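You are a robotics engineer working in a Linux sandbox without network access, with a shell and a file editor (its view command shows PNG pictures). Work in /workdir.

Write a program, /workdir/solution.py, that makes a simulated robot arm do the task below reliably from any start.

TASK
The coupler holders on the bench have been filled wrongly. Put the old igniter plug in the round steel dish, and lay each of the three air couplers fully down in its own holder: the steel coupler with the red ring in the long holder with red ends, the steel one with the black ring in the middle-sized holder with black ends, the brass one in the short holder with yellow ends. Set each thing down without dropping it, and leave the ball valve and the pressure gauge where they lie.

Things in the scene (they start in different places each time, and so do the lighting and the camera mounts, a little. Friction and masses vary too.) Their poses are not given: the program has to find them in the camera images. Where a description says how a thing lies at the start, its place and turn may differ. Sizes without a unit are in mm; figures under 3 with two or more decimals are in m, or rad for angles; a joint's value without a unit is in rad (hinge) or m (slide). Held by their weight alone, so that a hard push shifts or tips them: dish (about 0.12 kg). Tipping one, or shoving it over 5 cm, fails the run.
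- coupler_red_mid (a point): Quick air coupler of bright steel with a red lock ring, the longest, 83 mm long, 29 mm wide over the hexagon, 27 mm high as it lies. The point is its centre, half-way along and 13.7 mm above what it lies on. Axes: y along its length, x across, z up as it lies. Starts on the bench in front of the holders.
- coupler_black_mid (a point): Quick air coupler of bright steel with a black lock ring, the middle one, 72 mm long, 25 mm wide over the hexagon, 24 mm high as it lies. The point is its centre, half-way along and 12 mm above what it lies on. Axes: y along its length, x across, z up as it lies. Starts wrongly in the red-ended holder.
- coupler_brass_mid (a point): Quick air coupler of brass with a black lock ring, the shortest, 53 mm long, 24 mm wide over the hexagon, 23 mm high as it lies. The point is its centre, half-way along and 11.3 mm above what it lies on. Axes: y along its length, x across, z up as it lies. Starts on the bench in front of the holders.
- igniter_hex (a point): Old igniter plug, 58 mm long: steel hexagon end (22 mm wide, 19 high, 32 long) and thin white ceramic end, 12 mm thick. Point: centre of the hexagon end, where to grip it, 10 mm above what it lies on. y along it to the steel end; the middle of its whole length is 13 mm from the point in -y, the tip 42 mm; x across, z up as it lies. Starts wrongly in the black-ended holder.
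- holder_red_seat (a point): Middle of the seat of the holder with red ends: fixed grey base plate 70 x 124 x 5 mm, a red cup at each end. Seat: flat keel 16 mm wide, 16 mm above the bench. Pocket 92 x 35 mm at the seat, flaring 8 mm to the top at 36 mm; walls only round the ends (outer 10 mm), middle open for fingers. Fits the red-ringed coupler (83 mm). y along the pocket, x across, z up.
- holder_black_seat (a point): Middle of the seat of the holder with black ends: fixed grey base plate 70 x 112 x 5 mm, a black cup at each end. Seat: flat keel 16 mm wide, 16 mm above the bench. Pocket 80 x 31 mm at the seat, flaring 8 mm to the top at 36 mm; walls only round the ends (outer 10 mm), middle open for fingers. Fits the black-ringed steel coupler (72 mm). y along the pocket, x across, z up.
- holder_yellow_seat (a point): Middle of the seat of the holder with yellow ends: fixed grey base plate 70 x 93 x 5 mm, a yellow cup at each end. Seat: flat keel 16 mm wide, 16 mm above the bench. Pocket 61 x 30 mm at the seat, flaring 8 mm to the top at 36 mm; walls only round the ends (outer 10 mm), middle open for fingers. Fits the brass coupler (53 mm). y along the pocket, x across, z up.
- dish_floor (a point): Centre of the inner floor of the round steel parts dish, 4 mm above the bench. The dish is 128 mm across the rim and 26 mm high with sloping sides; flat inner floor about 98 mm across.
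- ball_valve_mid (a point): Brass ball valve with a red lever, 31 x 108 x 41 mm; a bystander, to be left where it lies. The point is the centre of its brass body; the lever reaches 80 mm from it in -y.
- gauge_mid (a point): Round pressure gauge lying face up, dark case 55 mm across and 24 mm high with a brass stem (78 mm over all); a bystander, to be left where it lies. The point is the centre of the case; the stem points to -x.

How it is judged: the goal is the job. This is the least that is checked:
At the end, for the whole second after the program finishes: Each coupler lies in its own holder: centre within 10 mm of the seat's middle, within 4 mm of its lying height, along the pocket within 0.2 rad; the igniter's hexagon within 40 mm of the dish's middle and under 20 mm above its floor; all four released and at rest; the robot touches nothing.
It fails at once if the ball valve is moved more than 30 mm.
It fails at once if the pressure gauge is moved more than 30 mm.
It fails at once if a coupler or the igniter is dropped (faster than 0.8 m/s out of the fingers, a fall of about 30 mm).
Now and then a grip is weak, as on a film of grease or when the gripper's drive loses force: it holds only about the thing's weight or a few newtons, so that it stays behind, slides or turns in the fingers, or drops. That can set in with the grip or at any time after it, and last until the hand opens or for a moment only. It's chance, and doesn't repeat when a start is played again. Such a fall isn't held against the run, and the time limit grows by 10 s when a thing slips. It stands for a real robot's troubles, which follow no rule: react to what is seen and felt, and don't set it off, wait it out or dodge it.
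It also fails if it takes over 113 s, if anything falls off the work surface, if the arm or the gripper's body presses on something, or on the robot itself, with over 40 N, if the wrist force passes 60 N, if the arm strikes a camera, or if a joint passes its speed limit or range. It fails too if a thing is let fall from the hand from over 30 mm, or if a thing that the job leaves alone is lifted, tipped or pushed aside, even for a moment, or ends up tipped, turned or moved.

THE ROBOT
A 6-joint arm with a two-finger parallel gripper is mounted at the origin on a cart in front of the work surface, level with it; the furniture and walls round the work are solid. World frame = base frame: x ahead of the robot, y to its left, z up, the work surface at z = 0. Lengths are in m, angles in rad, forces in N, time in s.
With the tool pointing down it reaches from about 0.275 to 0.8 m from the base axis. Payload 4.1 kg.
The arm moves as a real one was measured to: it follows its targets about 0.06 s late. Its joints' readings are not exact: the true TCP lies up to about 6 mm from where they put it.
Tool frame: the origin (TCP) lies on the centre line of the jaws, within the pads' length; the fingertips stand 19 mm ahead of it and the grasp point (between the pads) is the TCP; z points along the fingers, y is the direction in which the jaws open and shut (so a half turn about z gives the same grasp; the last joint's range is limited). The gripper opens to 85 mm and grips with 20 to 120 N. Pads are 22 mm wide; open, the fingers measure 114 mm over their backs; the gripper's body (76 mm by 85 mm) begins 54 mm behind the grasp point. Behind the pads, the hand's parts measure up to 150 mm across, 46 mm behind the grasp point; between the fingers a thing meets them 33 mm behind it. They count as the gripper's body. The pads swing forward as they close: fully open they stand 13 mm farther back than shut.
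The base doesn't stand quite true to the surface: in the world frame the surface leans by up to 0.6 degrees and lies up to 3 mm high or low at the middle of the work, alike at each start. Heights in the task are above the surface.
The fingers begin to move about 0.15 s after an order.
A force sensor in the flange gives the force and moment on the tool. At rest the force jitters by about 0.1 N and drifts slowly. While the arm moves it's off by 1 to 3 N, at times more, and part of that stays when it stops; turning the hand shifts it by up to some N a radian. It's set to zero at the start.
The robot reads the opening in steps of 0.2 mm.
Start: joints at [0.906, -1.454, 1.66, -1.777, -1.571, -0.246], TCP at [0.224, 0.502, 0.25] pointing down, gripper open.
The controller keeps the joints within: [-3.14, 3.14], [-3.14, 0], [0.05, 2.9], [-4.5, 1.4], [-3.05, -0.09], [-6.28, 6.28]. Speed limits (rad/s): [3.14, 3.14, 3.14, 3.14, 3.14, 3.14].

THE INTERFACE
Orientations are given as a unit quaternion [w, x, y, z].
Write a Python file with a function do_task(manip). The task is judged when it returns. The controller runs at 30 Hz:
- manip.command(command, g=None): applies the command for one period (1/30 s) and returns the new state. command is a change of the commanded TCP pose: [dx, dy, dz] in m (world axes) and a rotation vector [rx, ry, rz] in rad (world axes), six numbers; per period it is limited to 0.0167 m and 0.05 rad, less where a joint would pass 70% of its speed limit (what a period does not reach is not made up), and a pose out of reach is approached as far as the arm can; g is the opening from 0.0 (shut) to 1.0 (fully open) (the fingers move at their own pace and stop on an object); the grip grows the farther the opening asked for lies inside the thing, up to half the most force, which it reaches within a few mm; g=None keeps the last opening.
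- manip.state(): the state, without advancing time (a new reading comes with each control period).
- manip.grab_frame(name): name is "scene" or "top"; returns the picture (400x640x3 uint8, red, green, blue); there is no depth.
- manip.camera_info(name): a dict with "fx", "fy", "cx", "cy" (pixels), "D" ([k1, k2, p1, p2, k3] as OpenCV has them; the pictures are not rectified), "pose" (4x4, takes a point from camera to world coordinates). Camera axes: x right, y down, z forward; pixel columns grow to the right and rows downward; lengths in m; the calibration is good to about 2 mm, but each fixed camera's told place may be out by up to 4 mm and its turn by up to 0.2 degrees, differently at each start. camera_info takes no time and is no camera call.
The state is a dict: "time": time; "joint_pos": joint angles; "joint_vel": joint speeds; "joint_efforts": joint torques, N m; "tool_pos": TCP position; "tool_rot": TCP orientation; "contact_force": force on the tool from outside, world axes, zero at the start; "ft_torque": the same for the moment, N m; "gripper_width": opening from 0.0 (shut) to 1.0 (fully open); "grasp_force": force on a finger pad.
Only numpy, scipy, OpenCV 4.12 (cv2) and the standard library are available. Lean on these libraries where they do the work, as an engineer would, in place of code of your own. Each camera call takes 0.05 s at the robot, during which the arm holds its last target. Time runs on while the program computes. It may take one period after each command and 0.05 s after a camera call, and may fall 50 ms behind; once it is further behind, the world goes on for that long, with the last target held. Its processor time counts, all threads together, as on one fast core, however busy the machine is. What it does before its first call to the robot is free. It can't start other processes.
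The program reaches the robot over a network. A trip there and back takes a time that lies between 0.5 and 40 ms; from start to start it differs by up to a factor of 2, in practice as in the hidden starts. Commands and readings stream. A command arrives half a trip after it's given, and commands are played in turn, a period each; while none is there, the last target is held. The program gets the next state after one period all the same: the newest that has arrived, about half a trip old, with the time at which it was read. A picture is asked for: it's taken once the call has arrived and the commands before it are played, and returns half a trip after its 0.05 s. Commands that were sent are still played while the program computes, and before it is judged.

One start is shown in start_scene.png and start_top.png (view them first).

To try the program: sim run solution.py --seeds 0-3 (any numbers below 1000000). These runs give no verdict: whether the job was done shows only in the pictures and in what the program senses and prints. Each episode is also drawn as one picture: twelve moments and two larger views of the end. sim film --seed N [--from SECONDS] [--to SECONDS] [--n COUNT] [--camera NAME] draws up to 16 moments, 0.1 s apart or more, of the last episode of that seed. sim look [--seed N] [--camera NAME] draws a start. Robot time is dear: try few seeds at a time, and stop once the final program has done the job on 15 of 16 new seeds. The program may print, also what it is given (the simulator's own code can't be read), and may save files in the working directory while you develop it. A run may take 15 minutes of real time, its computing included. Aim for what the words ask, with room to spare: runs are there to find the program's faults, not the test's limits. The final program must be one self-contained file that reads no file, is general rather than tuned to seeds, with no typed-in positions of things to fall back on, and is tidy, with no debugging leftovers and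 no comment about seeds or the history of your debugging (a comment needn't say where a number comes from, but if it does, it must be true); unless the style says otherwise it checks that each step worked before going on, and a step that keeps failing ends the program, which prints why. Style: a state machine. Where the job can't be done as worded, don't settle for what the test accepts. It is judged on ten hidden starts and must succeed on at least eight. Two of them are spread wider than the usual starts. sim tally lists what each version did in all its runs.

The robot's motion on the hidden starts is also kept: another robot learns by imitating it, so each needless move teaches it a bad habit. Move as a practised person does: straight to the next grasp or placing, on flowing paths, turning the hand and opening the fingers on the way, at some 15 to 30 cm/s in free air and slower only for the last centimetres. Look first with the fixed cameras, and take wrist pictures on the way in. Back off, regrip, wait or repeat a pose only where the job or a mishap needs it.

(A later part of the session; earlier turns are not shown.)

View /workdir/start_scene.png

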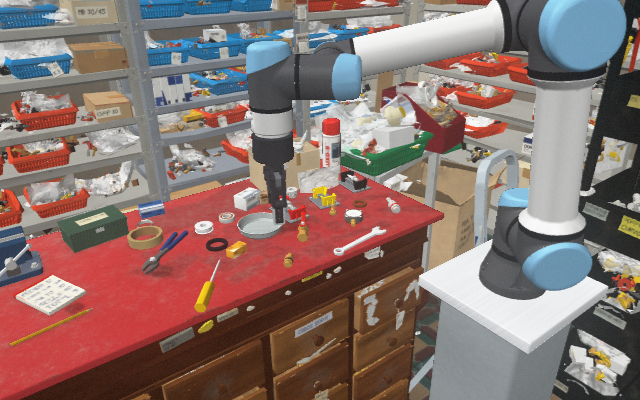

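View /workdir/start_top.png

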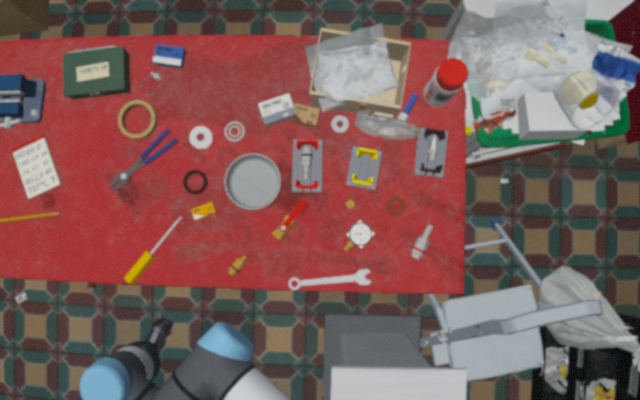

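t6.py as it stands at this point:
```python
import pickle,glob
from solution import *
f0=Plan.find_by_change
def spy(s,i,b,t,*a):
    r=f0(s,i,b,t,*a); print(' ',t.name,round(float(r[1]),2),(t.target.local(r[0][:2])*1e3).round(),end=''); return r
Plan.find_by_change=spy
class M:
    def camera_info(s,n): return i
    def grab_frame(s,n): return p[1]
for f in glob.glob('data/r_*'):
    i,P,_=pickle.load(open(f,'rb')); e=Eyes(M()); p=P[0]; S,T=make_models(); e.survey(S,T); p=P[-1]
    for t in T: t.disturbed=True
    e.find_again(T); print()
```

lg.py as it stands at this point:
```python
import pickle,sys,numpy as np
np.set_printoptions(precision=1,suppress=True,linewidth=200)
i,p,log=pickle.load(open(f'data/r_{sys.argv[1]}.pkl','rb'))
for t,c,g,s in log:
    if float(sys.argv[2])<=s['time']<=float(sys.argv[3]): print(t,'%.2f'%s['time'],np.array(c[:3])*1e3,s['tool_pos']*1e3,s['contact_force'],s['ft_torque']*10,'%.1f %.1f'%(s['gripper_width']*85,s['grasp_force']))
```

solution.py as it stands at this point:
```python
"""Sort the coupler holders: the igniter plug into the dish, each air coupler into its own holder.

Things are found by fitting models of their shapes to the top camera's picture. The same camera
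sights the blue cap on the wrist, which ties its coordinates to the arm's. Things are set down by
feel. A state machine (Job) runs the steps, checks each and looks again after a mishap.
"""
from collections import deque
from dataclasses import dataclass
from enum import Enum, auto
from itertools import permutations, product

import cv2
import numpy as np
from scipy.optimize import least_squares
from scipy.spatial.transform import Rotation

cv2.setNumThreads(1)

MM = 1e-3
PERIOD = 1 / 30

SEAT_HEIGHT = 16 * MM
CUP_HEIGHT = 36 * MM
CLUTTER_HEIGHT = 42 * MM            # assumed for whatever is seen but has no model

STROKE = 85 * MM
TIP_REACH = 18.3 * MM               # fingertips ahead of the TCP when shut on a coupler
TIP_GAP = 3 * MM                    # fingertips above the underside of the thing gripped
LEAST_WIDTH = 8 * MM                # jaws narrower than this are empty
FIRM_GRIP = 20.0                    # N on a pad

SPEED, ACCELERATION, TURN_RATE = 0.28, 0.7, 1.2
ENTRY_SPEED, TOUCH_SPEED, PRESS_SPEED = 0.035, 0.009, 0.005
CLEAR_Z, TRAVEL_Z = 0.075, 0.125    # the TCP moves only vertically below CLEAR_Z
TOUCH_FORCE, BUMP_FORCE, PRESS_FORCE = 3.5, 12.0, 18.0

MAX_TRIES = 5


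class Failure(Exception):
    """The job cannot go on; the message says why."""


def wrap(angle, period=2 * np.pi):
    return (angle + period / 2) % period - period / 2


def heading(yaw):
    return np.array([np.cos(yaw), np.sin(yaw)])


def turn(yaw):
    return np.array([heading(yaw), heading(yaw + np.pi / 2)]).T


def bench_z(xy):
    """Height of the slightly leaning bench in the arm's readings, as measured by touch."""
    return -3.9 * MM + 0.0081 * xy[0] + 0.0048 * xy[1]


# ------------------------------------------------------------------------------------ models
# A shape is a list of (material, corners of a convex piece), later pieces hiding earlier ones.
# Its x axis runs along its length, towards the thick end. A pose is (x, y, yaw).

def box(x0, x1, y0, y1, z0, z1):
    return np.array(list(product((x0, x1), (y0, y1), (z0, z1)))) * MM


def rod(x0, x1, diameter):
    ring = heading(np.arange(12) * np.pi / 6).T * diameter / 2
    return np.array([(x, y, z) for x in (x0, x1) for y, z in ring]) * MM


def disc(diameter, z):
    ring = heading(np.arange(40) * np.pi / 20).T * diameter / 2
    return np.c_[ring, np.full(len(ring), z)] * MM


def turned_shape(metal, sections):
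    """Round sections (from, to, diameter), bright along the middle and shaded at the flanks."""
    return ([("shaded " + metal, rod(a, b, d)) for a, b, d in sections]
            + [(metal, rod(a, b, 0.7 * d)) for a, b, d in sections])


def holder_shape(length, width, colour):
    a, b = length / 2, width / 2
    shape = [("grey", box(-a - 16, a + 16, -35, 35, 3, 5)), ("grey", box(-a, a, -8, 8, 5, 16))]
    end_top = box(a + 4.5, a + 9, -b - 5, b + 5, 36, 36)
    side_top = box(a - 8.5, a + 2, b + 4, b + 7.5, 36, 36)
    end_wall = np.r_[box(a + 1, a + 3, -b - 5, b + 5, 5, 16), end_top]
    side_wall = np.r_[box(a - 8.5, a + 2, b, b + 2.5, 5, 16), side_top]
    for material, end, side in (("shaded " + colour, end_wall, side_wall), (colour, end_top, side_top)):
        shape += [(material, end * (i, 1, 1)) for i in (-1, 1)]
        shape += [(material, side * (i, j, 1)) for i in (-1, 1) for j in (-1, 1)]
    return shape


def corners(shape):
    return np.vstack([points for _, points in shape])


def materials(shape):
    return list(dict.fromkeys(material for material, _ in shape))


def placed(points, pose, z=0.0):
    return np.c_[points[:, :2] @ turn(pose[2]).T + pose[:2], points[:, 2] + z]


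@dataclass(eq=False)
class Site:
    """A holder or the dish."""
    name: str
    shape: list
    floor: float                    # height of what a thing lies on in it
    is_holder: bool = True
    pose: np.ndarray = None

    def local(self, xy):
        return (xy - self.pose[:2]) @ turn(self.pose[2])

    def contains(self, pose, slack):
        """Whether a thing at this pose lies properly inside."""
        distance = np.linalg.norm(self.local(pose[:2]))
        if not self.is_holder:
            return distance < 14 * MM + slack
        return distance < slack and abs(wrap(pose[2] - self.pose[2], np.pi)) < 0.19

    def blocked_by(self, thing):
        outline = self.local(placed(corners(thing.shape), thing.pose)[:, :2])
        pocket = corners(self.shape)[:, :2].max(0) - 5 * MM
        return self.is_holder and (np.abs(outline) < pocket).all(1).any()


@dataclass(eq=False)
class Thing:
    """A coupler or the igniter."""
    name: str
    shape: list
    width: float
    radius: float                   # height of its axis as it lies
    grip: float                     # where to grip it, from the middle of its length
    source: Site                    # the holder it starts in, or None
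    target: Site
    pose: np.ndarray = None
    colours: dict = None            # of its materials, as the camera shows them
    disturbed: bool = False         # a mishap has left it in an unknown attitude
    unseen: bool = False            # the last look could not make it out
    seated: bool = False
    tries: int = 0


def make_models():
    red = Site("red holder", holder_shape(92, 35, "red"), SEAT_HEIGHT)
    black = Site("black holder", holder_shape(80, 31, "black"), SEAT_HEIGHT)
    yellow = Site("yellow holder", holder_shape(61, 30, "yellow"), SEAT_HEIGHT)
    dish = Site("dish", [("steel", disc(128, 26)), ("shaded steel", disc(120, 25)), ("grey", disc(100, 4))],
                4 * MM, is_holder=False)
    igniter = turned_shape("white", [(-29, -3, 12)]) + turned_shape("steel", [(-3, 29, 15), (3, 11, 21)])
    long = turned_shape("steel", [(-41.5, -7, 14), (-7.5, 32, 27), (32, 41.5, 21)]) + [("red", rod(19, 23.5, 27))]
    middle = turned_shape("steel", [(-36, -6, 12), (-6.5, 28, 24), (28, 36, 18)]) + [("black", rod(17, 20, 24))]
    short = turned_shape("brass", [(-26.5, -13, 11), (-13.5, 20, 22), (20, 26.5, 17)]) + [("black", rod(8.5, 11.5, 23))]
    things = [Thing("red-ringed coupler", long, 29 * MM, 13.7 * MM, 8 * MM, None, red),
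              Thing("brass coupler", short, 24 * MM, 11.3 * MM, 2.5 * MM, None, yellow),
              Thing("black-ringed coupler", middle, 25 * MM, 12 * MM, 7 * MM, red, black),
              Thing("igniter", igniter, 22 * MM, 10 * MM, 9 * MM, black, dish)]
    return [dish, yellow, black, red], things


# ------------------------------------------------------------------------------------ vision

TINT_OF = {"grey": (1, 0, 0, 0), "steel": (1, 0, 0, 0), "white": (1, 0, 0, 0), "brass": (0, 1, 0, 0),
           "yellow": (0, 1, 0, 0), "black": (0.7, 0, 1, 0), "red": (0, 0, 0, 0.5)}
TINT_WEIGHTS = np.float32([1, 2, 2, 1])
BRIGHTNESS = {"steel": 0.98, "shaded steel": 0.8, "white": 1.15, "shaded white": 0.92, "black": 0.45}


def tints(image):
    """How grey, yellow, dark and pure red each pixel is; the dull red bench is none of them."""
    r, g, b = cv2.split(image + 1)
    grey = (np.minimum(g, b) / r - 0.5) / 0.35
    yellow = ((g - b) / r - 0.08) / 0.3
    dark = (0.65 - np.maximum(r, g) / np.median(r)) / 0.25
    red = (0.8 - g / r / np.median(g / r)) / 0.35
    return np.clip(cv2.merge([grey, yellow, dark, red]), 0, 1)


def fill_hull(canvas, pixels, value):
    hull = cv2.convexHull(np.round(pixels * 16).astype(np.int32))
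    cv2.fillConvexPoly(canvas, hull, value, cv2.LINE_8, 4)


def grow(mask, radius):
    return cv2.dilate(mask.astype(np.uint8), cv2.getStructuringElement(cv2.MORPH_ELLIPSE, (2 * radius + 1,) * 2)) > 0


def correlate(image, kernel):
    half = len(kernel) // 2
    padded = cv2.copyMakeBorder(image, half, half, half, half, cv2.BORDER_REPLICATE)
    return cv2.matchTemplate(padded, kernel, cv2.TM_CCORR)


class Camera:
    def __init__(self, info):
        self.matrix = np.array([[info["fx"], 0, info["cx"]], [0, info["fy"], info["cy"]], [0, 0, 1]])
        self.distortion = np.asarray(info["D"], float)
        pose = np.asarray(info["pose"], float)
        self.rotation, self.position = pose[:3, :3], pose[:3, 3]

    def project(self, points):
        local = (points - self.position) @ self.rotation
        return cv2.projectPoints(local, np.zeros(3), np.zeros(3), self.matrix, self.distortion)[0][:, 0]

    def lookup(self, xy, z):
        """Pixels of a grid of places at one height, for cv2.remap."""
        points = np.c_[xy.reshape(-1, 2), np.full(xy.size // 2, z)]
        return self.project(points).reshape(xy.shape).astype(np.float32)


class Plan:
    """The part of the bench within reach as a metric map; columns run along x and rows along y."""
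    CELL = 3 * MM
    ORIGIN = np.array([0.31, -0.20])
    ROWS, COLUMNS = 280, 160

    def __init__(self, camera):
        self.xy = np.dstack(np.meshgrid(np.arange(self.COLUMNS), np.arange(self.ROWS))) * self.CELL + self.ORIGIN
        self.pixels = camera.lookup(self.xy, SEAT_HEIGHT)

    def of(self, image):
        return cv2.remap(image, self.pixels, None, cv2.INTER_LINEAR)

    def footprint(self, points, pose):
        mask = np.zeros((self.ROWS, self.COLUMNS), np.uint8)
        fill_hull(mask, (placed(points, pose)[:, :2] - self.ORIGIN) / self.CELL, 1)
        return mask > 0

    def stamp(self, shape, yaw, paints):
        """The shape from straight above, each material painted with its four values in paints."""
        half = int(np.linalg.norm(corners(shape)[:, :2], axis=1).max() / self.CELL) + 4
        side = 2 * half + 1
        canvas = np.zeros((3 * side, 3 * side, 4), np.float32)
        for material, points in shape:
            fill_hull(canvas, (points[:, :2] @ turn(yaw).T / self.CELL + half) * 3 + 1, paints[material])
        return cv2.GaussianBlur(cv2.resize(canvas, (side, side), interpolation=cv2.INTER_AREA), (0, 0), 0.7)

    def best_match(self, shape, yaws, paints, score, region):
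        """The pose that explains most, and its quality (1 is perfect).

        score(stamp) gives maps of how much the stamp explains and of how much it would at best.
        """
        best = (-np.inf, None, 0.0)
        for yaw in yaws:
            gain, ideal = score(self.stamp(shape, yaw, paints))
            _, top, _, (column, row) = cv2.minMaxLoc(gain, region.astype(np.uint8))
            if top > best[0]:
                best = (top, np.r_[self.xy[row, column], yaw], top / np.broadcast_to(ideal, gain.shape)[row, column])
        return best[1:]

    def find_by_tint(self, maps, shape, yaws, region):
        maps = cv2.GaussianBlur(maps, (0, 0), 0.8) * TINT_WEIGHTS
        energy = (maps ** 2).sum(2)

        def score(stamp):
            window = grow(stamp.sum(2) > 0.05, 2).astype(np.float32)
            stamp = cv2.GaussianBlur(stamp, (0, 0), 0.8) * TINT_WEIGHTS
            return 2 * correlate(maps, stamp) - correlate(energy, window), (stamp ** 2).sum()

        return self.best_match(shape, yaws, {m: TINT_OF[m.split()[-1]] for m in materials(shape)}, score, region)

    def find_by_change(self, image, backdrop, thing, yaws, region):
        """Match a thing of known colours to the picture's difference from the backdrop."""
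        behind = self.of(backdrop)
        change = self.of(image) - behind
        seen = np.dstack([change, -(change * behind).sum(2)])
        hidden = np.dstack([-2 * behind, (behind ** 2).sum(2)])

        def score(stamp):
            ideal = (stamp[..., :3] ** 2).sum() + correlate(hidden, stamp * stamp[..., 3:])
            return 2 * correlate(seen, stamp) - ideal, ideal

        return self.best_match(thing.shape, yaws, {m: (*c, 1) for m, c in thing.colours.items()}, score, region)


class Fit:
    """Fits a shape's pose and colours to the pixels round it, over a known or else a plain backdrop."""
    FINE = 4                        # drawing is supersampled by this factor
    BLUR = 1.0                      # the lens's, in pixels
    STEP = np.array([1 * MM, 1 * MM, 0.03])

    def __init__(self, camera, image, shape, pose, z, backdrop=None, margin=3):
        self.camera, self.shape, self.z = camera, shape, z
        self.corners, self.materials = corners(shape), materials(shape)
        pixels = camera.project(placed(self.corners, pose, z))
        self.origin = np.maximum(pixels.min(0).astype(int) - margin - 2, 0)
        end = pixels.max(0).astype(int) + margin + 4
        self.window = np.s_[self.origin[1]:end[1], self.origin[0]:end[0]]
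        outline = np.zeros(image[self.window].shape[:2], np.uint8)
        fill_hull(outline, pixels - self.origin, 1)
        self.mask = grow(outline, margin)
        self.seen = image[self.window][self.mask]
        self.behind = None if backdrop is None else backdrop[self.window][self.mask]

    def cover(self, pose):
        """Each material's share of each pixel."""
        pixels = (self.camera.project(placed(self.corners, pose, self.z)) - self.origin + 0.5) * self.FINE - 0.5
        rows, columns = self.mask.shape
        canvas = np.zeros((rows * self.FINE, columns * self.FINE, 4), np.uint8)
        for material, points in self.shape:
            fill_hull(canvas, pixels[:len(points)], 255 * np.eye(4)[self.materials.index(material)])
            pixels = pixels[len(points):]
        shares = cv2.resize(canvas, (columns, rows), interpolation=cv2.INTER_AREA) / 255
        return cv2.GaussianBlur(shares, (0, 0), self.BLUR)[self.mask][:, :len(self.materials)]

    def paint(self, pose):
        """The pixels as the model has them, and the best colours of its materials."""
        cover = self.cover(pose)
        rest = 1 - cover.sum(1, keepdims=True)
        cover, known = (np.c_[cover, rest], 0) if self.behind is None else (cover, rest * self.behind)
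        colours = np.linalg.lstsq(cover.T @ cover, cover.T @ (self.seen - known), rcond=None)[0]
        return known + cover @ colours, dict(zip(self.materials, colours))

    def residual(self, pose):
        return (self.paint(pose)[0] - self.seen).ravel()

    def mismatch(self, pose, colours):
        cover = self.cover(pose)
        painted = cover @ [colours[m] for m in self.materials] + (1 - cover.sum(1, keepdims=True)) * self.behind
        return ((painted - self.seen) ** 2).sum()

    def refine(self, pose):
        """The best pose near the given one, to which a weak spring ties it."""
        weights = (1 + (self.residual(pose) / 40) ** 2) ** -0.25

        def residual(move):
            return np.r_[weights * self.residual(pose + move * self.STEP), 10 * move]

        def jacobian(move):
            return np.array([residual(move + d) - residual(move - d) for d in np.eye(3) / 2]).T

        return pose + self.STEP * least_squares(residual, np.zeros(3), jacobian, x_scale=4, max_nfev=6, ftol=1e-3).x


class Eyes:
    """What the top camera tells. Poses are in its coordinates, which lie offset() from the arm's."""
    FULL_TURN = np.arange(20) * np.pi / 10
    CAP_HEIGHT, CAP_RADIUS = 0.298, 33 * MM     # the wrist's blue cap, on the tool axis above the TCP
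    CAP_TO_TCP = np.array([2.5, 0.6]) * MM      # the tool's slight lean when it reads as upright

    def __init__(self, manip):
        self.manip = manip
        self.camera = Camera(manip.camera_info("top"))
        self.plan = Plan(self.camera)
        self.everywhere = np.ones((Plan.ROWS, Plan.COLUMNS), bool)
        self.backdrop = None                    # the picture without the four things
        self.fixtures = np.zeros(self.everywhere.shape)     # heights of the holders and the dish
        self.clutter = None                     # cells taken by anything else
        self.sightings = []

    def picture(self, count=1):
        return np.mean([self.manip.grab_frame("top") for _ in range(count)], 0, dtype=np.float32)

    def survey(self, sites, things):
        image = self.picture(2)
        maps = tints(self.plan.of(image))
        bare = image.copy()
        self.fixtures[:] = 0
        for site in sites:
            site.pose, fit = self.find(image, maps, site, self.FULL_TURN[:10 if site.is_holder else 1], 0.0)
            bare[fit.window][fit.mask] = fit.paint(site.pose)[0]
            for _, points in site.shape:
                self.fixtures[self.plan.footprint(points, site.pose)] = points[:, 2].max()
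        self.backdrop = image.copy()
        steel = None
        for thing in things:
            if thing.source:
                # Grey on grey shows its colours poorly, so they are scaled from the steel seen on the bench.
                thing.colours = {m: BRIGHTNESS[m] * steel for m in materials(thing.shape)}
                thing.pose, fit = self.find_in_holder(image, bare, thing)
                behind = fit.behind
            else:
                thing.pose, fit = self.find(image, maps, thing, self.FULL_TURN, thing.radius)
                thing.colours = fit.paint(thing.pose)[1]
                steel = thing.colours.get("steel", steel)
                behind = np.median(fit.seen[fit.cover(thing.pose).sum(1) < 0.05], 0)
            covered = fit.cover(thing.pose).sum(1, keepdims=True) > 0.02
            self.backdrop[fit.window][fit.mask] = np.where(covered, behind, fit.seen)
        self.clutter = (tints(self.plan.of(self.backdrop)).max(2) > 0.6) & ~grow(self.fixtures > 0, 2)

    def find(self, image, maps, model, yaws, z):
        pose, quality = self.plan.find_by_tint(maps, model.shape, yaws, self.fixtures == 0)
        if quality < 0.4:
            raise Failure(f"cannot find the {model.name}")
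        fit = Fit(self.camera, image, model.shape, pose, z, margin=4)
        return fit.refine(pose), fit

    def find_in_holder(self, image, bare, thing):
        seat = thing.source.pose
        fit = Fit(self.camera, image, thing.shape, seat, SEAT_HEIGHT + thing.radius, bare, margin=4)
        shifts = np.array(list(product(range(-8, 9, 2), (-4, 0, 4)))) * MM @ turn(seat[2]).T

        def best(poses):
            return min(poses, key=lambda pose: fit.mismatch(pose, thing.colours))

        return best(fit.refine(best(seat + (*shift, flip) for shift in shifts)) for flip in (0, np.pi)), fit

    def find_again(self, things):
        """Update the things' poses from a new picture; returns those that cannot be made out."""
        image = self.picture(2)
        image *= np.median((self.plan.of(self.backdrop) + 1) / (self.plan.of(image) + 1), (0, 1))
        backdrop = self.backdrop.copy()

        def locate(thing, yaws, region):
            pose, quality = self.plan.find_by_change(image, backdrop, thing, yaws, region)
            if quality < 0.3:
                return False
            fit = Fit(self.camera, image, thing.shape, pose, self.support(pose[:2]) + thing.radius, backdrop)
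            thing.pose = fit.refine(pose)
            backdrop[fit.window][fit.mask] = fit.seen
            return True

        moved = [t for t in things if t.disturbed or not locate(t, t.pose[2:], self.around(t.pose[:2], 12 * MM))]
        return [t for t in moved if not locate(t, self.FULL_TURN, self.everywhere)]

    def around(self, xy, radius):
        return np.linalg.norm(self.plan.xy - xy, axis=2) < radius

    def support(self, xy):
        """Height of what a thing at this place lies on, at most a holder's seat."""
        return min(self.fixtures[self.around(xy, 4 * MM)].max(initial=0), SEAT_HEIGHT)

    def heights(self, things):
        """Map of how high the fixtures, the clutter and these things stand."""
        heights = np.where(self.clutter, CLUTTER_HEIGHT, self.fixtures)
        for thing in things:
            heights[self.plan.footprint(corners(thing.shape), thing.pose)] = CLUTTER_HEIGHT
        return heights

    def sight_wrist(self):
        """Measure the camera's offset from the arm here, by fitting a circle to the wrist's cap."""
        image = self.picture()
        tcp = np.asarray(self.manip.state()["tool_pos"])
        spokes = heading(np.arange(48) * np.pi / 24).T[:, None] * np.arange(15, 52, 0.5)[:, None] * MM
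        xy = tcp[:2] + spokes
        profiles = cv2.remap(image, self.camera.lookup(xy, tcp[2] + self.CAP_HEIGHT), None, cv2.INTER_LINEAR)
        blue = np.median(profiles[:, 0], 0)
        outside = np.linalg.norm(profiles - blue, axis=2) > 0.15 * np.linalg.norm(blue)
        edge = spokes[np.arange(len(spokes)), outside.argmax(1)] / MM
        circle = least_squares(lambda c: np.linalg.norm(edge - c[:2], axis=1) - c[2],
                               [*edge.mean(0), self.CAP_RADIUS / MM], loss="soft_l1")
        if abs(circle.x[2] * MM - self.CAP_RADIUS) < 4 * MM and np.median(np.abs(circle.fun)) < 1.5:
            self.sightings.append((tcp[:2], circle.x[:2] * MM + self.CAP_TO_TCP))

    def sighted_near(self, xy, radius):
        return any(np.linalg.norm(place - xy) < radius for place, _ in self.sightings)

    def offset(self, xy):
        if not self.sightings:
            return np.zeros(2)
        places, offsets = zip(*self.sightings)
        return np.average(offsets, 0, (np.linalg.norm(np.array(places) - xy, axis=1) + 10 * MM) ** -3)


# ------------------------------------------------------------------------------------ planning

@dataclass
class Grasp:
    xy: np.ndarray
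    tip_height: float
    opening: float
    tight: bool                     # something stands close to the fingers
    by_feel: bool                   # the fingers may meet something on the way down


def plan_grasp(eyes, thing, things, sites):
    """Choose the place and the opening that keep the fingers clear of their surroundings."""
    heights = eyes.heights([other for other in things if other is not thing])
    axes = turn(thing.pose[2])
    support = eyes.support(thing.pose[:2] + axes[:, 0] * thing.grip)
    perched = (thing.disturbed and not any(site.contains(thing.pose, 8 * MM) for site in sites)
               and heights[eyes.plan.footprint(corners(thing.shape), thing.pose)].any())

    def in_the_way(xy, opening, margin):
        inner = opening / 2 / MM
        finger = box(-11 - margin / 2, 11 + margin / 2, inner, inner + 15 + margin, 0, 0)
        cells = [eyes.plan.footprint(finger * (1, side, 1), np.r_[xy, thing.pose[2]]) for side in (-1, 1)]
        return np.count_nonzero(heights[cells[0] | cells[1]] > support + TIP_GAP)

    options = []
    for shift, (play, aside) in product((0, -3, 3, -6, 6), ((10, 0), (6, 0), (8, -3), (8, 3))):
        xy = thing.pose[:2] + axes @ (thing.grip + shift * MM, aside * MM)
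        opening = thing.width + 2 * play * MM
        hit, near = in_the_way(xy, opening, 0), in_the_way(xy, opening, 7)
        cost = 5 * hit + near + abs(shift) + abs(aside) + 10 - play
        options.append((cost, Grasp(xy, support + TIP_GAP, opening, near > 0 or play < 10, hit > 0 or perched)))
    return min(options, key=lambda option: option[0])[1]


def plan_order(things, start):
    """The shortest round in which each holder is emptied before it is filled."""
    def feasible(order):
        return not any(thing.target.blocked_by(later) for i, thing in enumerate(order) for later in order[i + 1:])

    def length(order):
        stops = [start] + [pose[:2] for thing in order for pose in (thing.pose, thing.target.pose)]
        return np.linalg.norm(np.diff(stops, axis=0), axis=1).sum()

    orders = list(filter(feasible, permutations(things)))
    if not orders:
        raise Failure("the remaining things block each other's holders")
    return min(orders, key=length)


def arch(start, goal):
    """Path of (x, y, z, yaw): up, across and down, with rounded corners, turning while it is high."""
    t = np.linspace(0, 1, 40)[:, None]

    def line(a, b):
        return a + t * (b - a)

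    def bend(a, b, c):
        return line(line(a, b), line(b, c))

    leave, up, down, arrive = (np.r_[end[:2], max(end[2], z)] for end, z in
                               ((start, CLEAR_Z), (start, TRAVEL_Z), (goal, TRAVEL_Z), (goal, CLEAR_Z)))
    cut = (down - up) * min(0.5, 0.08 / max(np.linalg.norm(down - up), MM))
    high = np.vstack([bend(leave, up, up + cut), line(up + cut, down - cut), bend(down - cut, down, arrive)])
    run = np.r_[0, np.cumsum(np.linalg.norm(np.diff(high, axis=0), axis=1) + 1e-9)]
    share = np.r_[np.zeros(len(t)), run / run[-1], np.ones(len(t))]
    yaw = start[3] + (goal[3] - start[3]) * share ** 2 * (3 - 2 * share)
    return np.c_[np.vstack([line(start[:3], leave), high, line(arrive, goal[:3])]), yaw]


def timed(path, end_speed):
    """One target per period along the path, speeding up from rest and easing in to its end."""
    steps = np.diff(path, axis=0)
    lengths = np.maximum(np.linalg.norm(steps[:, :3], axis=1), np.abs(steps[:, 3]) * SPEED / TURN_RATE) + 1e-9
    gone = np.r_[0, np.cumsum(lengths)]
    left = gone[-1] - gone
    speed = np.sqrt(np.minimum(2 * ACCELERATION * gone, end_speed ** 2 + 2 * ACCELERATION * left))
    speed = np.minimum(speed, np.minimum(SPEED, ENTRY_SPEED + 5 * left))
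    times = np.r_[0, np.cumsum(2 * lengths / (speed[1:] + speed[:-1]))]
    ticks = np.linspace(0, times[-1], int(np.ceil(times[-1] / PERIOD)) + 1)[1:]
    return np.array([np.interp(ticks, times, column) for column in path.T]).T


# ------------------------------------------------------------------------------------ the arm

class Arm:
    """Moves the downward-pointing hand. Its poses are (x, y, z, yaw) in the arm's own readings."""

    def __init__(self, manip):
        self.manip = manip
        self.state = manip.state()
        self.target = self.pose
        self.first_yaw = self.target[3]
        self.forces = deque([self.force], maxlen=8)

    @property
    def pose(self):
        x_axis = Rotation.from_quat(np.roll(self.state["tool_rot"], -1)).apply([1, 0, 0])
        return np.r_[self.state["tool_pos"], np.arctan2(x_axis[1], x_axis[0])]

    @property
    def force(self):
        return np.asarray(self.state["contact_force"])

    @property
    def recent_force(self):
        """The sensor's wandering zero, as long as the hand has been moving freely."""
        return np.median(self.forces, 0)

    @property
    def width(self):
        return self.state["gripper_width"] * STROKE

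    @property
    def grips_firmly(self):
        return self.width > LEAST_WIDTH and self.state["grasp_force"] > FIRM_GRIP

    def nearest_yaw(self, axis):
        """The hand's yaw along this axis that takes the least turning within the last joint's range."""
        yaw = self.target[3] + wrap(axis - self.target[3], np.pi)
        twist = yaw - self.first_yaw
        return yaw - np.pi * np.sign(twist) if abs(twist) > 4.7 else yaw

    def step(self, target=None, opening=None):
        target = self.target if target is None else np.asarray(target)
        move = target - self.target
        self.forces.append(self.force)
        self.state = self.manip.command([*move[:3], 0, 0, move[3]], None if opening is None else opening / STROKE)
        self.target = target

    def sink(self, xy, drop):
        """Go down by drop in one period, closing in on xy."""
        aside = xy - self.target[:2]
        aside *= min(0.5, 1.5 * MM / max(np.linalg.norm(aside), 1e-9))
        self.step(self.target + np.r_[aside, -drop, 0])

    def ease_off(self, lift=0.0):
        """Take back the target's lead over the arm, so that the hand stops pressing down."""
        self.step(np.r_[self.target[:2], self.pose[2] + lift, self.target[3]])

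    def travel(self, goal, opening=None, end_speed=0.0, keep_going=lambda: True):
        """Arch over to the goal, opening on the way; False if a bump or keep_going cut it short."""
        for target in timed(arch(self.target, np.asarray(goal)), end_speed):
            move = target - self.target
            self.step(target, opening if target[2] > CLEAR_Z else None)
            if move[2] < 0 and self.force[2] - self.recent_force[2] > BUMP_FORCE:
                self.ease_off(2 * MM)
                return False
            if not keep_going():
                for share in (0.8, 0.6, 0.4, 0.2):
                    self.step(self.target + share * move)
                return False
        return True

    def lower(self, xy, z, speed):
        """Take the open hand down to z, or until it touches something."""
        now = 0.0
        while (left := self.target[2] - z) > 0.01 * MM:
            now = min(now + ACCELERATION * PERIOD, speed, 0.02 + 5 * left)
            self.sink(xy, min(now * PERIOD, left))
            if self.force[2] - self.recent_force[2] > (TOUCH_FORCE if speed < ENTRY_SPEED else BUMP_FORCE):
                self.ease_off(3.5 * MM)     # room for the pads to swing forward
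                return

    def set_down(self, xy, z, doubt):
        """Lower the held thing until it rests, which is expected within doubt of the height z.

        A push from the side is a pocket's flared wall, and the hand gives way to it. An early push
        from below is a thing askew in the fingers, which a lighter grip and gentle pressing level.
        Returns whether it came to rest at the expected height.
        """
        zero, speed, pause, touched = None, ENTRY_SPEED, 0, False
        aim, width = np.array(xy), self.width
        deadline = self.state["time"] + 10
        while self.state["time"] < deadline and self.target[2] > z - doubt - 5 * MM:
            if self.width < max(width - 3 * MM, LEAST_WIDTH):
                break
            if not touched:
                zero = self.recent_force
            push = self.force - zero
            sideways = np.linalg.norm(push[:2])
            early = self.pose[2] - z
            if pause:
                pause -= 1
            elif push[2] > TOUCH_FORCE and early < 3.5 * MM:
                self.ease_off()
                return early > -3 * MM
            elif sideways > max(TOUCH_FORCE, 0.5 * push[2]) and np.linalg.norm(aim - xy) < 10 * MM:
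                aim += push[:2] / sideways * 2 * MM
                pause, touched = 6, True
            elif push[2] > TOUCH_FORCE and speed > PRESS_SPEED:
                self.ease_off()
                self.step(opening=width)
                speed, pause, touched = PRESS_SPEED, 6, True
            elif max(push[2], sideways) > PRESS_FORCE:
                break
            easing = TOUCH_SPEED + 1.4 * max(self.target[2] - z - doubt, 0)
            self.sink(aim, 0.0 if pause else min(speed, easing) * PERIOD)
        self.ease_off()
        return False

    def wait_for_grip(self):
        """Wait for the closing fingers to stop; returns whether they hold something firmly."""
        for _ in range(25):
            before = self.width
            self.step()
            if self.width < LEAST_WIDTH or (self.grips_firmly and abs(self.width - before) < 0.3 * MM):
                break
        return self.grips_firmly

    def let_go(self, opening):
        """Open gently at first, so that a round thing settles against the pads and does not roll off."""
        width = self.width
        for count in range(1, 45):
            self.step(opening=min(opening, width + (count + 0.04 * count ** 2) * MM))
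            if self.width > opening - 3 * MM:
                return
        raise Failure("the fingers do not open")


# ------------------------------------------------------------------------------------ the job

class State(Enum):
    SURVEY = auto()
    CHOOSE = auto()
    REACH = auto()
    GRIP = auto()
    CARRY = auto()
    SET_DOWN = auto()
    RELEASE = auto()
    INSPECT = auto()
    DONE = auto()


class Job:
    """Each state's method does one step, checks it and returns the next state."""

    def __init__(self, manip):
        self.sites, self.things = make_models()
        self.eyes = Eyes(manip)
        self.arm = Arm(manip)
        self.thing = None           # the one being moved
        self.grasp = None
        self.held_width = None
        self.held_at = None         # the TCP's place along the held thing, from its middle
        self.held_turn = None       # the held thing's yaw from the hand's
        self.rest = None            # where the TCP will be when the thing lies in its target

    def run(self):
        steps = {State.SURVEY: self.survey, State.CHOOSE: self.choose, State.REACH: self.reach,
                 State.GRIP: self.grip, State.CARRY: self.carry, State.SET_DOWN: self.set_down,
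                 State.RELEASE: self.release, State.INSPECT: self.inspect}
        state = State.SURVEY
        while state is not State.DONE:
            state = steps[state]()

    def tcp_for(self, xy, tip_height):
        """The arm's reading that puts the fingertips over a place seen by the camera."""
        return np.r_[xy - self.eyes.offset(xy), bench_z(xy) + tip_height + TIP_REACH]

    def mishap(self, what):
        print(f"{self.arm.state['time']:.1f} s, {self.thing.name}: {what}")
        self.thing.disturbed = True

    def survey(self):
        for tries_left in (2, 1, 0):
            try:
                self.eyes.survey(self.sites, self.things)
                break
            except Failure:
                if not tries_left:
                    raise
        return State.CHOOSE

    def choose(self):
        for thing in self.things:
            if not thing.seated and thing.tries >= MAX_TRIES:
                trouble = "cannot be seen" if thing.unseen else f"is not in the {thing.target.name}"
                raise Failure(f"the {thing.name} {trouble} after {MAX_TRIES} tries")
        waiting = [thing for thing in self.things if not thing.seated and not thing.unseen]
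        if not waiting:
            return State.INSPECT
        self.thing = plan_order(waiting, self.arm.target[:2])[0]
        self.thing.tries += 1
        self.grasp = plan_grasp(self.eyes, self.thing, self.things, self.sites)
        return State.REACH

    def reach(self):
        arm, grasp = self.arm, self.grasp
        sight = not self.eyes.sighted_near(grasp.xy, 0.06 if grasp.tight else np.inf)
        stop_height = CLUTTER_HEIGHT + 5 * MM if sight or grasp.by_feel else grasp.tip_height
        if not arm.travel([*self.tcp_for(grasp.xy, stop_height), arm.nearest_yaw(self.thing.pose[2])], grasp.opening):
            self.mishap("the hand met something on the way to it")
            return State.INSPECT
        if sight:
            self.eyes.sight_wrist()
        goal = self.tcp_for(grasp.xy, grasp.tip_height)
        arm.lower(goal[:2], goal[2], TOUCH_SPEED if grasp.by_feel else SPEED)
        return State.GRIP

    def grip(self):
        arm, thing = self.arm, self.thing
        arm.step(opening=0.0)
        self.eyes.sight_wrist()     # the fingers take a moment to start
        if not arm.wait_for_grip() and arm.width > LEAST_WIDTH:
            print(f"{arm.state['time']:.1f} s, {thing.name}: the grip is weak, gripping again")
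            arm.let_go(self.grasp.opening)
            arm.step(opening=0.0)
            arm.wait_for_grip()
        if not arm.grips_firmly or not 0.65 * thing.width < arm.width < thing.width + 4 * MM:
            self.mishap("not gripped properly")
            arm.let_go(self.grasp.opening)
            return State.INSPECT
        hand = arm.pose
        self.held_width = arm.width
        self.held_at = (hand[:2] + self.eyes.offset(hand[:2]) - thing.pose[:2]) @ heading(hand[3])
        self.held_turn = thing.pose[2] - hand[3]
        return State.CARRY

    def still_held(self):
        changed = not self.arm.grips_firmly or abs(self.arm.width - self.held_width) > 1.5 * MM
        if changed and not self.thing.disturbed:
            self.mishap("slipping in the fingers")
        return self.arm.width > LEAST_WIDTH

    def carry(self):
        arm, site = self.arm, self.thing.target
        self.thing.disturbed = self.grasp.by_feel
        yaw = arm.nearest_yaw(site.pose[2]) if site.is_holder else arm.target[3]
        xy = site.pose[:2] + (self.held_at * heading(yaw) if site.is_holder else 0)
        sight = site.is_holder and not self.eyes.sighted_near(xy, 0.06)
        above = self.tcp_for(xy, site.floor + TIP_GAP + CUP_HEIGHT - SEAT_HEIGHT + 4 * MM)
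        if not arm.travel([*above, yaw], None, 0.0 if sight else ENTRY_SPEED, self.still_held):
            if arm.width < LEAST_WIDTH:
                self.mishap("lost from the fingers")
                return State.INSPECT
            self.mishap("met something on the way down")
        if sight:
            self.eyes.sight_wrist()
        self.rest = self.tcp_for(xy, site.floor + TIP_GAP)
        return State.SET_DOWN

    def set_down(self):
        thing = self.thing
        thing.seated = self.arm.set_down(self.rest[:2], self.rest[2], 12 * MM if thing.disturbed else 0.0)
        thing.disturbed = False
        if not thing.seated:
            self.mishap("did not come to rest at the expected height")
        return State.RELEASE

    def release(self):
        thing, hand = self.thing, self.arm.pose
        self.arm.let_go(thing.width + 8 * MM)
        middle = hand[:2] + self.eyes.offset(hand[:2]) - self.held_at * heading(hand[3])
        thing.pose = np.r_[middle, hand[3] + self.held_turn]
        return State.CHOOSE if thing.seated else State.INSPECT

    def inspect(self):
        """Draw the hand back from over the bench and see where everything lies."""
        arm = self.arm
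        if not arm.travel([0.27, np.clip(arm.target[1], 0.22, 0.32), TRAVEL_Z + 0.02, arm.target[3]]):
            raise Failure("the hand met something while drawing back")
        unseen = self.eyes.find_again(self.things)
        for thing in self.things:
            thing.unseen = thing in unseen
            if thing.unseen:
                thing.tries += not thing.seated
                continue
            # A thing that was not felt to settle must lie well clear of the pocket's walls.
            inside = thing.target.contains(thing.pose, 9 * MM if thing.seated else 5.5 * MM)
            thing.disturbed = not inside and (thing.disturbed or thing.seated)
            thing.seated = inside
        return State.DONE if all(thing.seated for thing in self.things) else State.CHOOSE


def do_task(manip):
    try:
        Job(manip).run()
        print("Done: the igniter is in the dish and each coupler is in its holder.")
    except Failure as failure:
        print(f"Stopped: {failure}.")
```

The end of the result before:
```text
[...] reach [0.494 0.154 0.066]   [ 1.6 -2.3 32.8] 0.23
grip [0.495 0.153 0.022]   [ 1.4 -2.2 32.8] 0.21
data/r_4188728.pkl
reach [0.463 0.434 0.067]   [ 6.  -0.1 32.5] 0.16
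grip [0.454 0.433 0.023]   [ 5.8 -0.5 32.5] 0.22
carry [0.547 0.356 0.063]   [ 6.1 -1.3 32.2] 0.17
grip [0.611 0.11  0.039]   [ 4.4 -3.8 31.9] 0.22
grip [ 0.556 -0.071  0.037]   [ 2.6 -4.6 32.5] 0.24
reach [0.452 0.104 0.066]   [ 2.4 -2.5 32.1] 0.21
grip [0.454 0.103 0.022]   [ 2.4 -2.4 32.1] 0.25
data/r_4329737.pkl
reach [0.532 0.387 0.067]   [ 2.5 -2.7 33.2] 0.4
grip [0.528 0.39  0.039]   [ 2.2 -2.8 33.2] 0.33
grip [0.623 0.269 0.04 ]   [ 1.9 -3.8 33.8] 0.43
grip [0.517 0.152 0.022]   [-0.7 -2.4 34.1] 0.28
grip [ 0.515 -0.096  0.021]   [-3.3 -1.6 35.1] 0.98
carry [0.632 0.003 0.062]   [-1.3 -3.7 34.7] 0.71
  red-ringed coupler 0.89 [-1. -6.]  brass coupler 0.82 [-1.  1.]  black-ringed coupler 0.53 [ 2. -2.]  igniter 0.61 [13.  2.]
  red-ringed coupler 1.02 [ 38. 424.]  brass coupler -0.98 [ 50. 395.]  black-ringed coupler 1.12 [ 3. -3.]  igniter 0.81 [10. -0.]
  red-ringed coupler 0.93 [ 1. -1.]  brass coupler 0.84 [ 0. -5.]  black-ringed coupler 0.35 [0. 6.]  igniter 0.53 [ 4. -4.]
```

```bash
cd /workdir; cat > ed.py <<'E'
s=open('solution.py').read()
def rep(a,b):
    global s
    assert s.count(a)==1,(s.count(a),a); s=s.replace(a,b)
def between(a,b,new):
    global s
    i=s.index(a); j=s.index(b,i); s=s[:i]+new+s[j:]
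def save(): open('solution.py','w').write(s)
E
python3 - <<'E'
from ed import *
rep("from collections import deque","from collections import deque, namedtuple")
rep('''

class Plan:''','''

Match = namedtuple("Match", "pose quality gain")


class Plan:''')
between("        best = (-np.inf","    def find_by_tint",'''        matches = []
        for yaw in yaws:
            gains, ideal = np.broadcast_arrays(*score(self.stamp(shape, yaw, paints)))
            _, gain, _, (column, row) = cv2.minMaxLoc(gains, region.astype(np.uint8))
            matches.append(Match(np.r_[self.xy[row, column], yaw], gain / ideal[row, column], gain))
        return max(matches, key=lambda match: match.gain)

''')
rep("The pose that explains most, and its quality (1 is perfect).","The pose that explains most of the picture; a quality of 1 is perfect.")
rep("pose, quality = self.plan.find_by_tint","pose, quality, _ = self.plan.find_by_tint")
between("        def locate(","    def around",'''        def search(thing, yaws, region):
            return self.plan.find_by_change(image, backdrop, thing, yaws, region)

        def accept(thing, match):
            if match.quality < 0.25:
                return False
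            z = self.support(match.pose[:2]) + thing.radius
            fit = Fit(self.camera, image, thing.shape, match.pose, z, backdrop)
            thing.pose = fit.refine(match.pose)
            backdrop[fit.window][fit.mask] = fit.seen
            return True

        moved = [thing for thing in things if thing.disturbed
                 or not accept(thing, search(thing, thing.pose[2:], self.around(thing.pose[:2], 12 * MM)))]
        unseen = []
        while moved:
            matches = {thing: search(thing, self.FULL_TURN + thing.pose[2], self.everywhere) for thing in moved}
            clearest = max(moved, key=lambda thing: matches[thing].gain)
            moved.remove(clearest)
            if not accept(clearest, matches[clearest]):
                unseen.append(clearest)
        return unseen

''')
save()
E
OMP_NUM_THREADS=1 python3 t6.py; cat solution.py wrap.py > dev.py; sim run dev.py --seeds 107,23,3,32
```

View /workdir/looks/top_107.png

```text
  red-ringed coupler 0.84 [-1. -6.]  brass coupler 0.83 [-1.  1.]  black-ringed coupler 1.24 [ 32. 212.]  igniter 0.47 [ 141. -170.]  red-ringed coupler 0.84 [-1. -6.]  black-ringed coupler 1.24 [ 32. 212.]  igniter 0.47 [ 141. -170.]  black-ringed coupler 0.7 [ 2. -2.]  igniter 0.68 [13.  2.]  igniter 0.68 [13.  2.]
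  red-ringed coupler 1.17 [ 38. 424.]  brass coupler 0.79 [-0. -1.]  black-ringed coupler 1.21 [-33. 260.]  igniter 3.91 [ 37. 119.]  red-ringed coupler 1.2 [-1. -0.]  black-ringed coupler 1.05 [4. 0.]  igniter 2.2 [ 119. -122.]  red-ringed coupler 1.2 [-1. -0.]  igniter 0.79 [7. 0.]  igniter 0.79 [7. 0.]
  red-ringed coupler 0.83 [ 1. -1.]  brass coupler 0.85 [ 0. -5.]  black-ringed coupler 1.38 [ 101. -107.]  igniter 0.64 [-27. 140.]  red-ringed coupler 0.83 [ 1. -1.]  black-ringed coupler 1.38 [ 101. -107.]  igniter 0.64 [-27. 140.]  black-ringed coupler 0.82 [0. 6.]  igniter 0.72 [ 7. -4.]  igniter 0.72 [ 7. -4.]
seed 107: ran (29.01 s, 0.95 s of it while the program computed)
  peaks (forces smoothed over 0.04 s; joint_speed as a share of its limit): {'wrist_N': 9.23, 'joint_speed': 0.51}
  printed:
    5.0 grip igniter w 17.5 at -9.0 F 8 off [-0.8 -6.7] 2  
    7.8    set [ 0.2  0.  -0.2] F 11 37
    10.6 grip black-ringed coupler w 21.4 at 10.2 F 12 off [ 2.1 -5. ] 3  
    14.1    set [ 0.2 -0.1  0.2] F 10 36
    16.6 grip brass coupler w 20.8 at -2.3 F 11 off [-1.9 -5.3] 4  
    19.8    set [0.2 0.  0.2] F 11 36
    22.6 grip red-ringed coupler w 25.0 at 8.0 F 4 off [ 0.6 -5. ] 7 T 
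    25.1    set [0.  0.1 0.4] F 7 35
    27.4 inspect [(0.2, -1.0, -0.03), (0.3, -2.1, -0.04), (0.2, 0.1, 0.0), (12.1, 4.1, 0.3)] [0.88, 0.85, 1.14, 0.72]
    Done: the igniter is in the dish and each coupler is in its holder.
    log 4237820
seed 23: ran (27.26 s, 1.0 s of it while the program computed)
  peaks (forces smoothed over 0.04 s; joint_speed as a share of its limit): {'wrist_N': 7.56, 'joint_speed': 0.31}
  printed:
    4.0 grip igniter w 18.0 at -8.9 F 7 off [ 4.7 -2.1] 2  
    7.0    set [ 0.1 -0.   0.2] F 7 35
    9.3 grip black-ringed coupler w 21.4 at 6.8 F 5 off [ 4.2 -3.2] 3  
    11.8    set [0.  0.  0.2] F 9 35
    14.4 grip red-ringed coupler w 25.1 at 5.8 F 14 off [ 1.8 -1.7] 4  
    17.1    set [0.2 0.  0.4] F 11 35
    20.3 grip brass coupler w 20.6 at -6.0 F 14 off [-0.8 -0.9] 5  
    23.0    set [ 0.1 -0.   0.3] F 9 35
    25.6 inspect [(3.3, -0.4, -0.03), (-3.4, -4.6, -0.03), (-0.2, -0.1, -0.02), (5.0, -6.7, -0.24)] [1.06, 0.88, 0.97, 0.66]
    Done: the igniter is in the dish and each coupler is in its holder.
    log 4329737
seed 3: ran (37.05 s, 1.24 s of it while the program computed)
  peaks (forces smoothed over 0.04 s; joint_speed as a share of its limit): {'wrist_N': 7.05, 'joint_speed': 0.47}
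  printed:
    3.8 grip brass coupler w 20.6 at 2.4 F 12 off [ 0.6 -5.3] 2  
    6.8    set [0.1 0.  0.3] F 8 35
    9.0 grip igniter w 18.0 at -7.7 F 8 off [ 2.3 -5.4] 4  
    12.3    set [ 0.2 -0.   0.4] F 8 35
    15.0 grip black-ringed coupler w 21.4 at 7.9 F 13 off [ 2.5 -6.4] 5  
    15.2 s, black-ringed coupler: slipping in the fingers
    15.5 s, black-ringed coupler: lost from the fingers
    17.3 inspect [(-166.8, -94.0, 1.56), (-0.7, -2.3, -0.0), (-90.6, 115.5, 0.3), (7.8, -4.3, -0.14)] [0.91, 0.78, 0.84, 1.28]
    23.3 grip black-ringed coupler w 21.4 at 7.1 F 5 off [ 2.4 -6.4] 6 T FEEL
    26.8    set [0.1 0.  0.1] F 9 65
    29.7 grip red-ringed coupler w 25.0 at -7.8 F 11 off [-0.4 -5.9] 7  
    33.0    set [ 0.2 -0.   0.4] F 10 35
    35.4 inspect [(1.4, -1.9, 0.01), (-0.9, -2.4, -0.01), (-0.3, 1.4, -0.01), (7.9, -4.3, -0.16)] [1.02, 0.78, 1.3, 0.87]
    Done: the igniter is in the dish and each coupler is in its holder.
    log 4490996
seed 32: ran (27.7 s, 0.92 s of it while the program computed)
  peaks (forces smoothed over 0.04 s; joint_speed as a share of its limit): {'wrist_N': 7.59, 'joint_speed': 0.37}
  printed:
    4.4 grip igniter w 18.0 at -9.1 F 8 off [3.  2.8] 2  
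    7.3    set [ 0.2 -0.   0.4] F 8 35
    10.2 grip brass coupler w 20.6 at 1.8 F 9 off [0.2 2.6] 3  
    14.1    set [0.1 0.1 0.2] F 8 35
    16.4 grip black-ringed coupler w 21.4 at 7.5 F 6 off [4.  4.4] 5  
    18.8    set [0.1 0.  2.4] F 12 29
    21.6 grip red-ringed coupler w 25.1 at -7.9 F 13 off [2.4 4.1] 7 T 
    24.0    set [0.1 0.  0.3] F 10 35
    26.1 inspect [(0.2, 0.1, -0.03), (-0.1, -0.2, -0.02), (1.0, 3.6, -0.06), (-1.1, 0.1, 0.21)] [0.98, 0.88, 1.17, 0.85]
    Done: the igniter is in the dish and each coupler is in its holder.
    log 4418864
seed 3 drawn, picture: /workdir/pics/film_14_3.png
seed 23 drawn, picture: /workdir/pics/film_14_23.png
seed 32 drawn, picture: /workdir/pics/film_14_32.png
seed 107 drawn, picture: /workdir/pics/film_14_107.png
4 run
```

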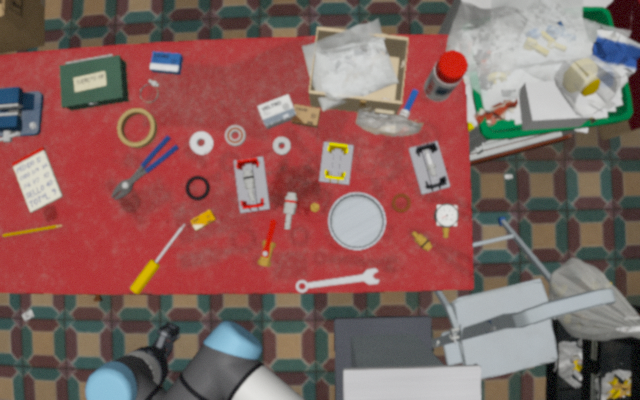

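```bash
cd /workdir; python3 lg.py 4490996 14.9 15.7; python3 - <<'E'
import pickle
from solution import *
class M:
    def camera_info(s,n): return i
    def grab_frame(s,n): return p[1]
i,P,_=pickle.load(open('data/r_4490996.pkl','rb')); e=Eyes(M()); p=P[0]; S,T=make_models(); e.survey(S,T); p=[x for x in P if x[0]=='inspect'][0]
for t in T: t.disturbed=True
e.find_again(T); print(S[3].local(T[2].pose[:2]),T[2].pose[2]-S[3].pose[2],plan_grasp(e,T[2],T,S))
E
cat > inj.py <<'E'

# test only: aim errors at the first set-down of each coupler
_sd=Job.set_down
def _b(j):
    t=j.thing
    if t.tries==1 and t.target.is_holder:
        j.rest[:2]+=turn(t.target.pose[2])@{'r':(.0065,0),'l':(0,.007),'a':(-.011,0)}[t.name[0] if t.name[0]=='r' else 'l' if 'black' in t.name else 'a']
    return _sd(j)
Job.set_down=_b
E
cat > inj2.py <<'E'

# test only: lose each thing once, part way through its carry
_sh=Job.still_held; _n={}
def _s(j):
    t=j.thing
    if t.name not in _n: _n[t.name]=[0,np.random.default_rng(int(t.pose[0]*1e6)).integers(10,45)]
    c=_n[t.name]; c[0]+=1; m=j.arm.manip
    if t.tries==1: m.force_g=.42 if c[1]<=c[0]<c[1]+7 else 0. if c[0]==c[1]+7 else None
    return _sh(j)
Job.still_held=_s
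_c=_M.command
def _cc(s,c,g=None):
    f=getattr(s,'force_g',None); s.force_g=0. if f else None
    return _c(s,c,g if f is None else f)
_M.command=_cc
E
cat dev.py inj.py > devA.py; cat dev.py inj2.py > devB.py; sim run devA.py --seeds 4; sim run devB.py --seeds 5
```

```text
grip 14.90 [0. 0. 0.] [622.4 171.2  39.3] [-4.1 -1.9 11.4] [-0.2  9.3  0.1] 22.2 38.2
grip 14.93 [0. 0. 0.] [622.6 171.1  39.5] [-0.3 -1.4  2.3] [ 0.1  0.7 -0. ] 21.4 58.4
grip 14.97 [0. 0. 0.] [622.6 171.2  39.5] [-0.3 -1.3  2.3] [-0.2  0.4 -0. ] 21.4 58.4
carry 15.00 [0.  0.  0.6] [622.6 171.1  39.5] [-0.3 -1.3  2.3] [ 0.   0.5 -0.1] 21.4 58.4
carry 15.03 [0. 0. 1.] [622.6 171.2  39.6] [ 0.5 -1.3  0.3] [ 0.1 -1.3 -0.1] 21.4 58.4
carry 15.07 [0.  0.  1.9] [622.4 171.2  39.7] [-0.2 -1.7 -2.2] [-0.1  0.1 -0.1] 21.4 58.5
carry 15.10 [0.  0.  2.6] [622.3 171.1  40.4] [ 0.  -1.8 -1.2] [-0.4  0.1 -0.2] 21.4 57.9
carry 15.13 [0.  0.  3.4] [622.2 171.1  41.8] [ 0.2 -1.  -2.3] [-0.   0.  -0.1] 21.3 53.7
carry 15.17 [0.  0.  4.2] [622.1 171.1  44. ] [ 0.5 -0.9 -1.4] [-0.2  0.3 -0.1] 22.4 21.6
carry 15.20 [0.  0.  4.9] [622.1 171.1  46.9] [ 0.  -1.5 -1.7] [-0.2  0.7 -0.1] 22.6 14.8
carry 15.23 [0.  0.  5.7] [622.1 171.1  50.7] [-1.  -1.8 -1.8] [0.2 0.6 0. ] 22.6 5.1
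carry 15.27 [0.  0.  6.4] [622.2 171.1  55.4] [-0.1 -0.7 -1.2] [ 0.1 -0.3 -0.3] 19.1 0.6
carry 15.30 [-0.   0.   7.2] [622.2 171.1  60.7] [-0.1 -2.2 -1.6] [-0.2  0.1 -0. ] 13.8 0.0
carry 15.33 [-0.3  0.7  7.9] [622.2 171.1  66.8] [ 0.4 -1.3 -2.1] [-0.2 -0.1 -0.2] 8.4 0.0
carry 15.37 [-0.9  2.   8.4] [622.2 171.2  73.7] [ 1.4 -1.4 -1.1] [-0.9 -0.3 -0. ] 3.1 0.0
carry 15.40 [-0.7  1.6  6.7] [622.  171.6  81.3] [ 1.3 -1.5 -2.3] [-1.6 -0.6  0. ] 0.3 0.0
carry 15.43 [-0.5  1.2  5. ] [621.5 172.9  89.3] [ 0.3 -1.8  0.3] [-1.  -0.1  0. ] 0.0 0.0
carry 15.47 [-0.4  0.8  3.4] [621.  174.5  96.8] [ 0.3 -0.9  0.8] [ 0.2 -0.  -0.1] 0.0 0.0
carry 15.50 [-0.2  0.4  1.7] [620.5 175.9 102.9] [ 0.9 -0.7  1.8] [0.5 0.  0. ] 0.0 0.0
inspect 15.53 [-0.   0.   0.5] [620.2 177.  107.3] [ 0.6 -1.6  1.7] [ 0.5  0.2 -0. ] 0.0 0.0
inspect 15.57 [-0.2  0.   1. ] [619.9 177.6 109.9] [ 0.3 -1.3  1.2] [ 0.4  0.4 -0.2] 0.0 0.0
inspect 15.60 [-0.8  0.1  1.7] [619.7 177.8 111.1] [ 0.4 -0.8 -0.4] [ 0.1  0.1 -0.1] 0.0 0.0
inspect 15.63 [-1.8  0.2  2. ] [619.3 177.9 111.9] [ 1.3 -1.3 -0.6] [-0.1 -0.8 -0.1] 0.0 0.0
inspect 15.67 [-2.8  0.3  2. ] [618.6 177.9 112.9] [ 2.1 -1.2 -0.8] [-0.2 -1.1  0.1] 0.0 0.0
inspect 15.70 [-3.7  0.5  1.8] [617.1 177.9 114.4] [ 2.5 -2.  -1.2] [-0.3 -1.3 -0.2] 0.0 0.0
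[0.01252887 0.00316676] 0.08802884144196915 Grasp(xy=array([0.63427918, 0.16678106]), tip_height=np.float64(0.019), opening=0.045, tight=np.True_, by_feel=np.True_)
seed 4: ran (28.18 s, 0.95 s of it while the program computed)
  peaks (forces smoothed over 0.04 s; joint_speed as a share of its limit): {'wrist_N': 9.74, 'joint_speed': 0.47}
  printed:
    3.7 grip brass coupler w 20.6 at 2.5 F 13 off [0.2 1.5] 2  
    7.2    set [ 6.2 -0.4  0.2] F 12 54
    9.3 grip igniter w 18.0 at -10.1 F 9 off [-0.4  0.1] 4  
    12.0    set [0.1 0.  0.3] F 9 35
    14.4 grip black-ringed coupler w 21.3 at 4.4 F 7 off [-3. -1.] 5  
    17.6    set [ 0.1  0.2 -0.2] F 12 37
    20.5 grip red-ringed coupler w 25.1 at -8.8 F 15 off [-2.7  1.1] 6  
    23.8    set [ 2.3 -0.5  0.5] F 11 41
    26.6 inspect [(3.4, 0.1, 0.0), (-5.9, -1.4, -0.01), (0.3, 6.7, -0.01), (2.0, -1.9, -0.18)] [0.71, 0.83, 1.05, 0.77]
    Done: the igniter is in the dish and each coupler is in its holder.
    log 4507381
seed 4 drawn, picture: /workdir/pics/film_15_4.png
1 run
seed 5: ran (51.21 s, 3.02 s of it while the program computed)
  peaks (forces smoothed over 0.04 s; joint_speed as a share of its limit): {'wrist_N': 9.05, 'joint_speed': 0.38}
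  printed:
    4.1 grip brass coupler w 20.6 at 2.6 F 13 off [ 1.5 -2.2] 2  
    4.8 s, brass coupler: slipping in the fingers
    5.3 s, brass coupler: lost from the fingers
    6.6 inspect [(25.5, -466.1, -0.28), (-110.2, 362.3, 0.03), (227.2, -264.8, 0.1), (34.4, -169.9, -0.18)] [0.92, 1.43, 0.84, 0.89]
    9.2 grip brass coupler w 20.3 at -1.5 F 11 off [ 2.2 -3. ] 3  
    12.7    set [ 0.1 -0.1  0.4] F 10 35
    15.3 grip igniter w 18.0 at -8.1 F 9 off [ 1.5 -4.6] 5  
    16.3 s, igniter: slipping in the fingers
    16.8 s, igniter: lost from the fingers
    18.7 inspect [(25.5, -466.2, -0.28), (-1.7, 2.0, 0.03), (227.1, -264.3, 0.12), (0.6, 16.9, -0.08)] [0.92, 0.88, 1.43, 0.67]
    21.2 grip black-ringed coupler w 21.4 at 8.9 F 6 off [ 3.6 -2.1] 6  
    22.5 s, black-ringed coupler: slipping in the fingers
    23.0 s, black-ringed coupler: lost from the fingers
    24.9 inspect [(25.5, -466.2, -0.28), (-1.6, 2.0, 0.02), (65.5, -67.3, -0.31), (0.9, 16.6, -0.05)] [0.92, 0.89, 0.8, 0.93]
    32.6 grip black-ringed coupler w 21.7 at 7.0 F 12 off [ 1.5 -3.8] 8 T FEEL
    36.0    set [ 0.  -0.   0.3] F 8 64
    38.7 grip red-ringed coupler w 25.0 at 5.9 F 16 off [-1.5 -2.8] 9  
    39.3 s, red-ringed coupler: slipping in the fingers
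    39.8 s, red-ringed coupler: lost from the fingers
    41.0 inspect [(7.4, -426.1, -0.02), (-1.6, 2.0, 0.02), (-0.1, -1.0, -0.04), (1.1, 16.4, -0.05)] [0.89, 1.11, 0.81, 0.88]
    43.8 grip red-ringed coupler w 25.3 at 8.1 F 10 off [-1.4 -2.7] 10  
    47.4    set [0.1 0.1 0.2] F 10 36
    49.4 inspect [(-1.2, -0.9, 0.03), (-1.6, 2.0, 0.02), (-0.1, -0.9, -0.04), (1.2, 16.4, -0.04)] [1.01, 0.89, 1.14, 0.82]
    Done: the igniter is in the dish and each coupler is in its holder.
    log 4232903
seed 5 drawn, picture: /workdir/pics/film_16_5.png
1 run
```

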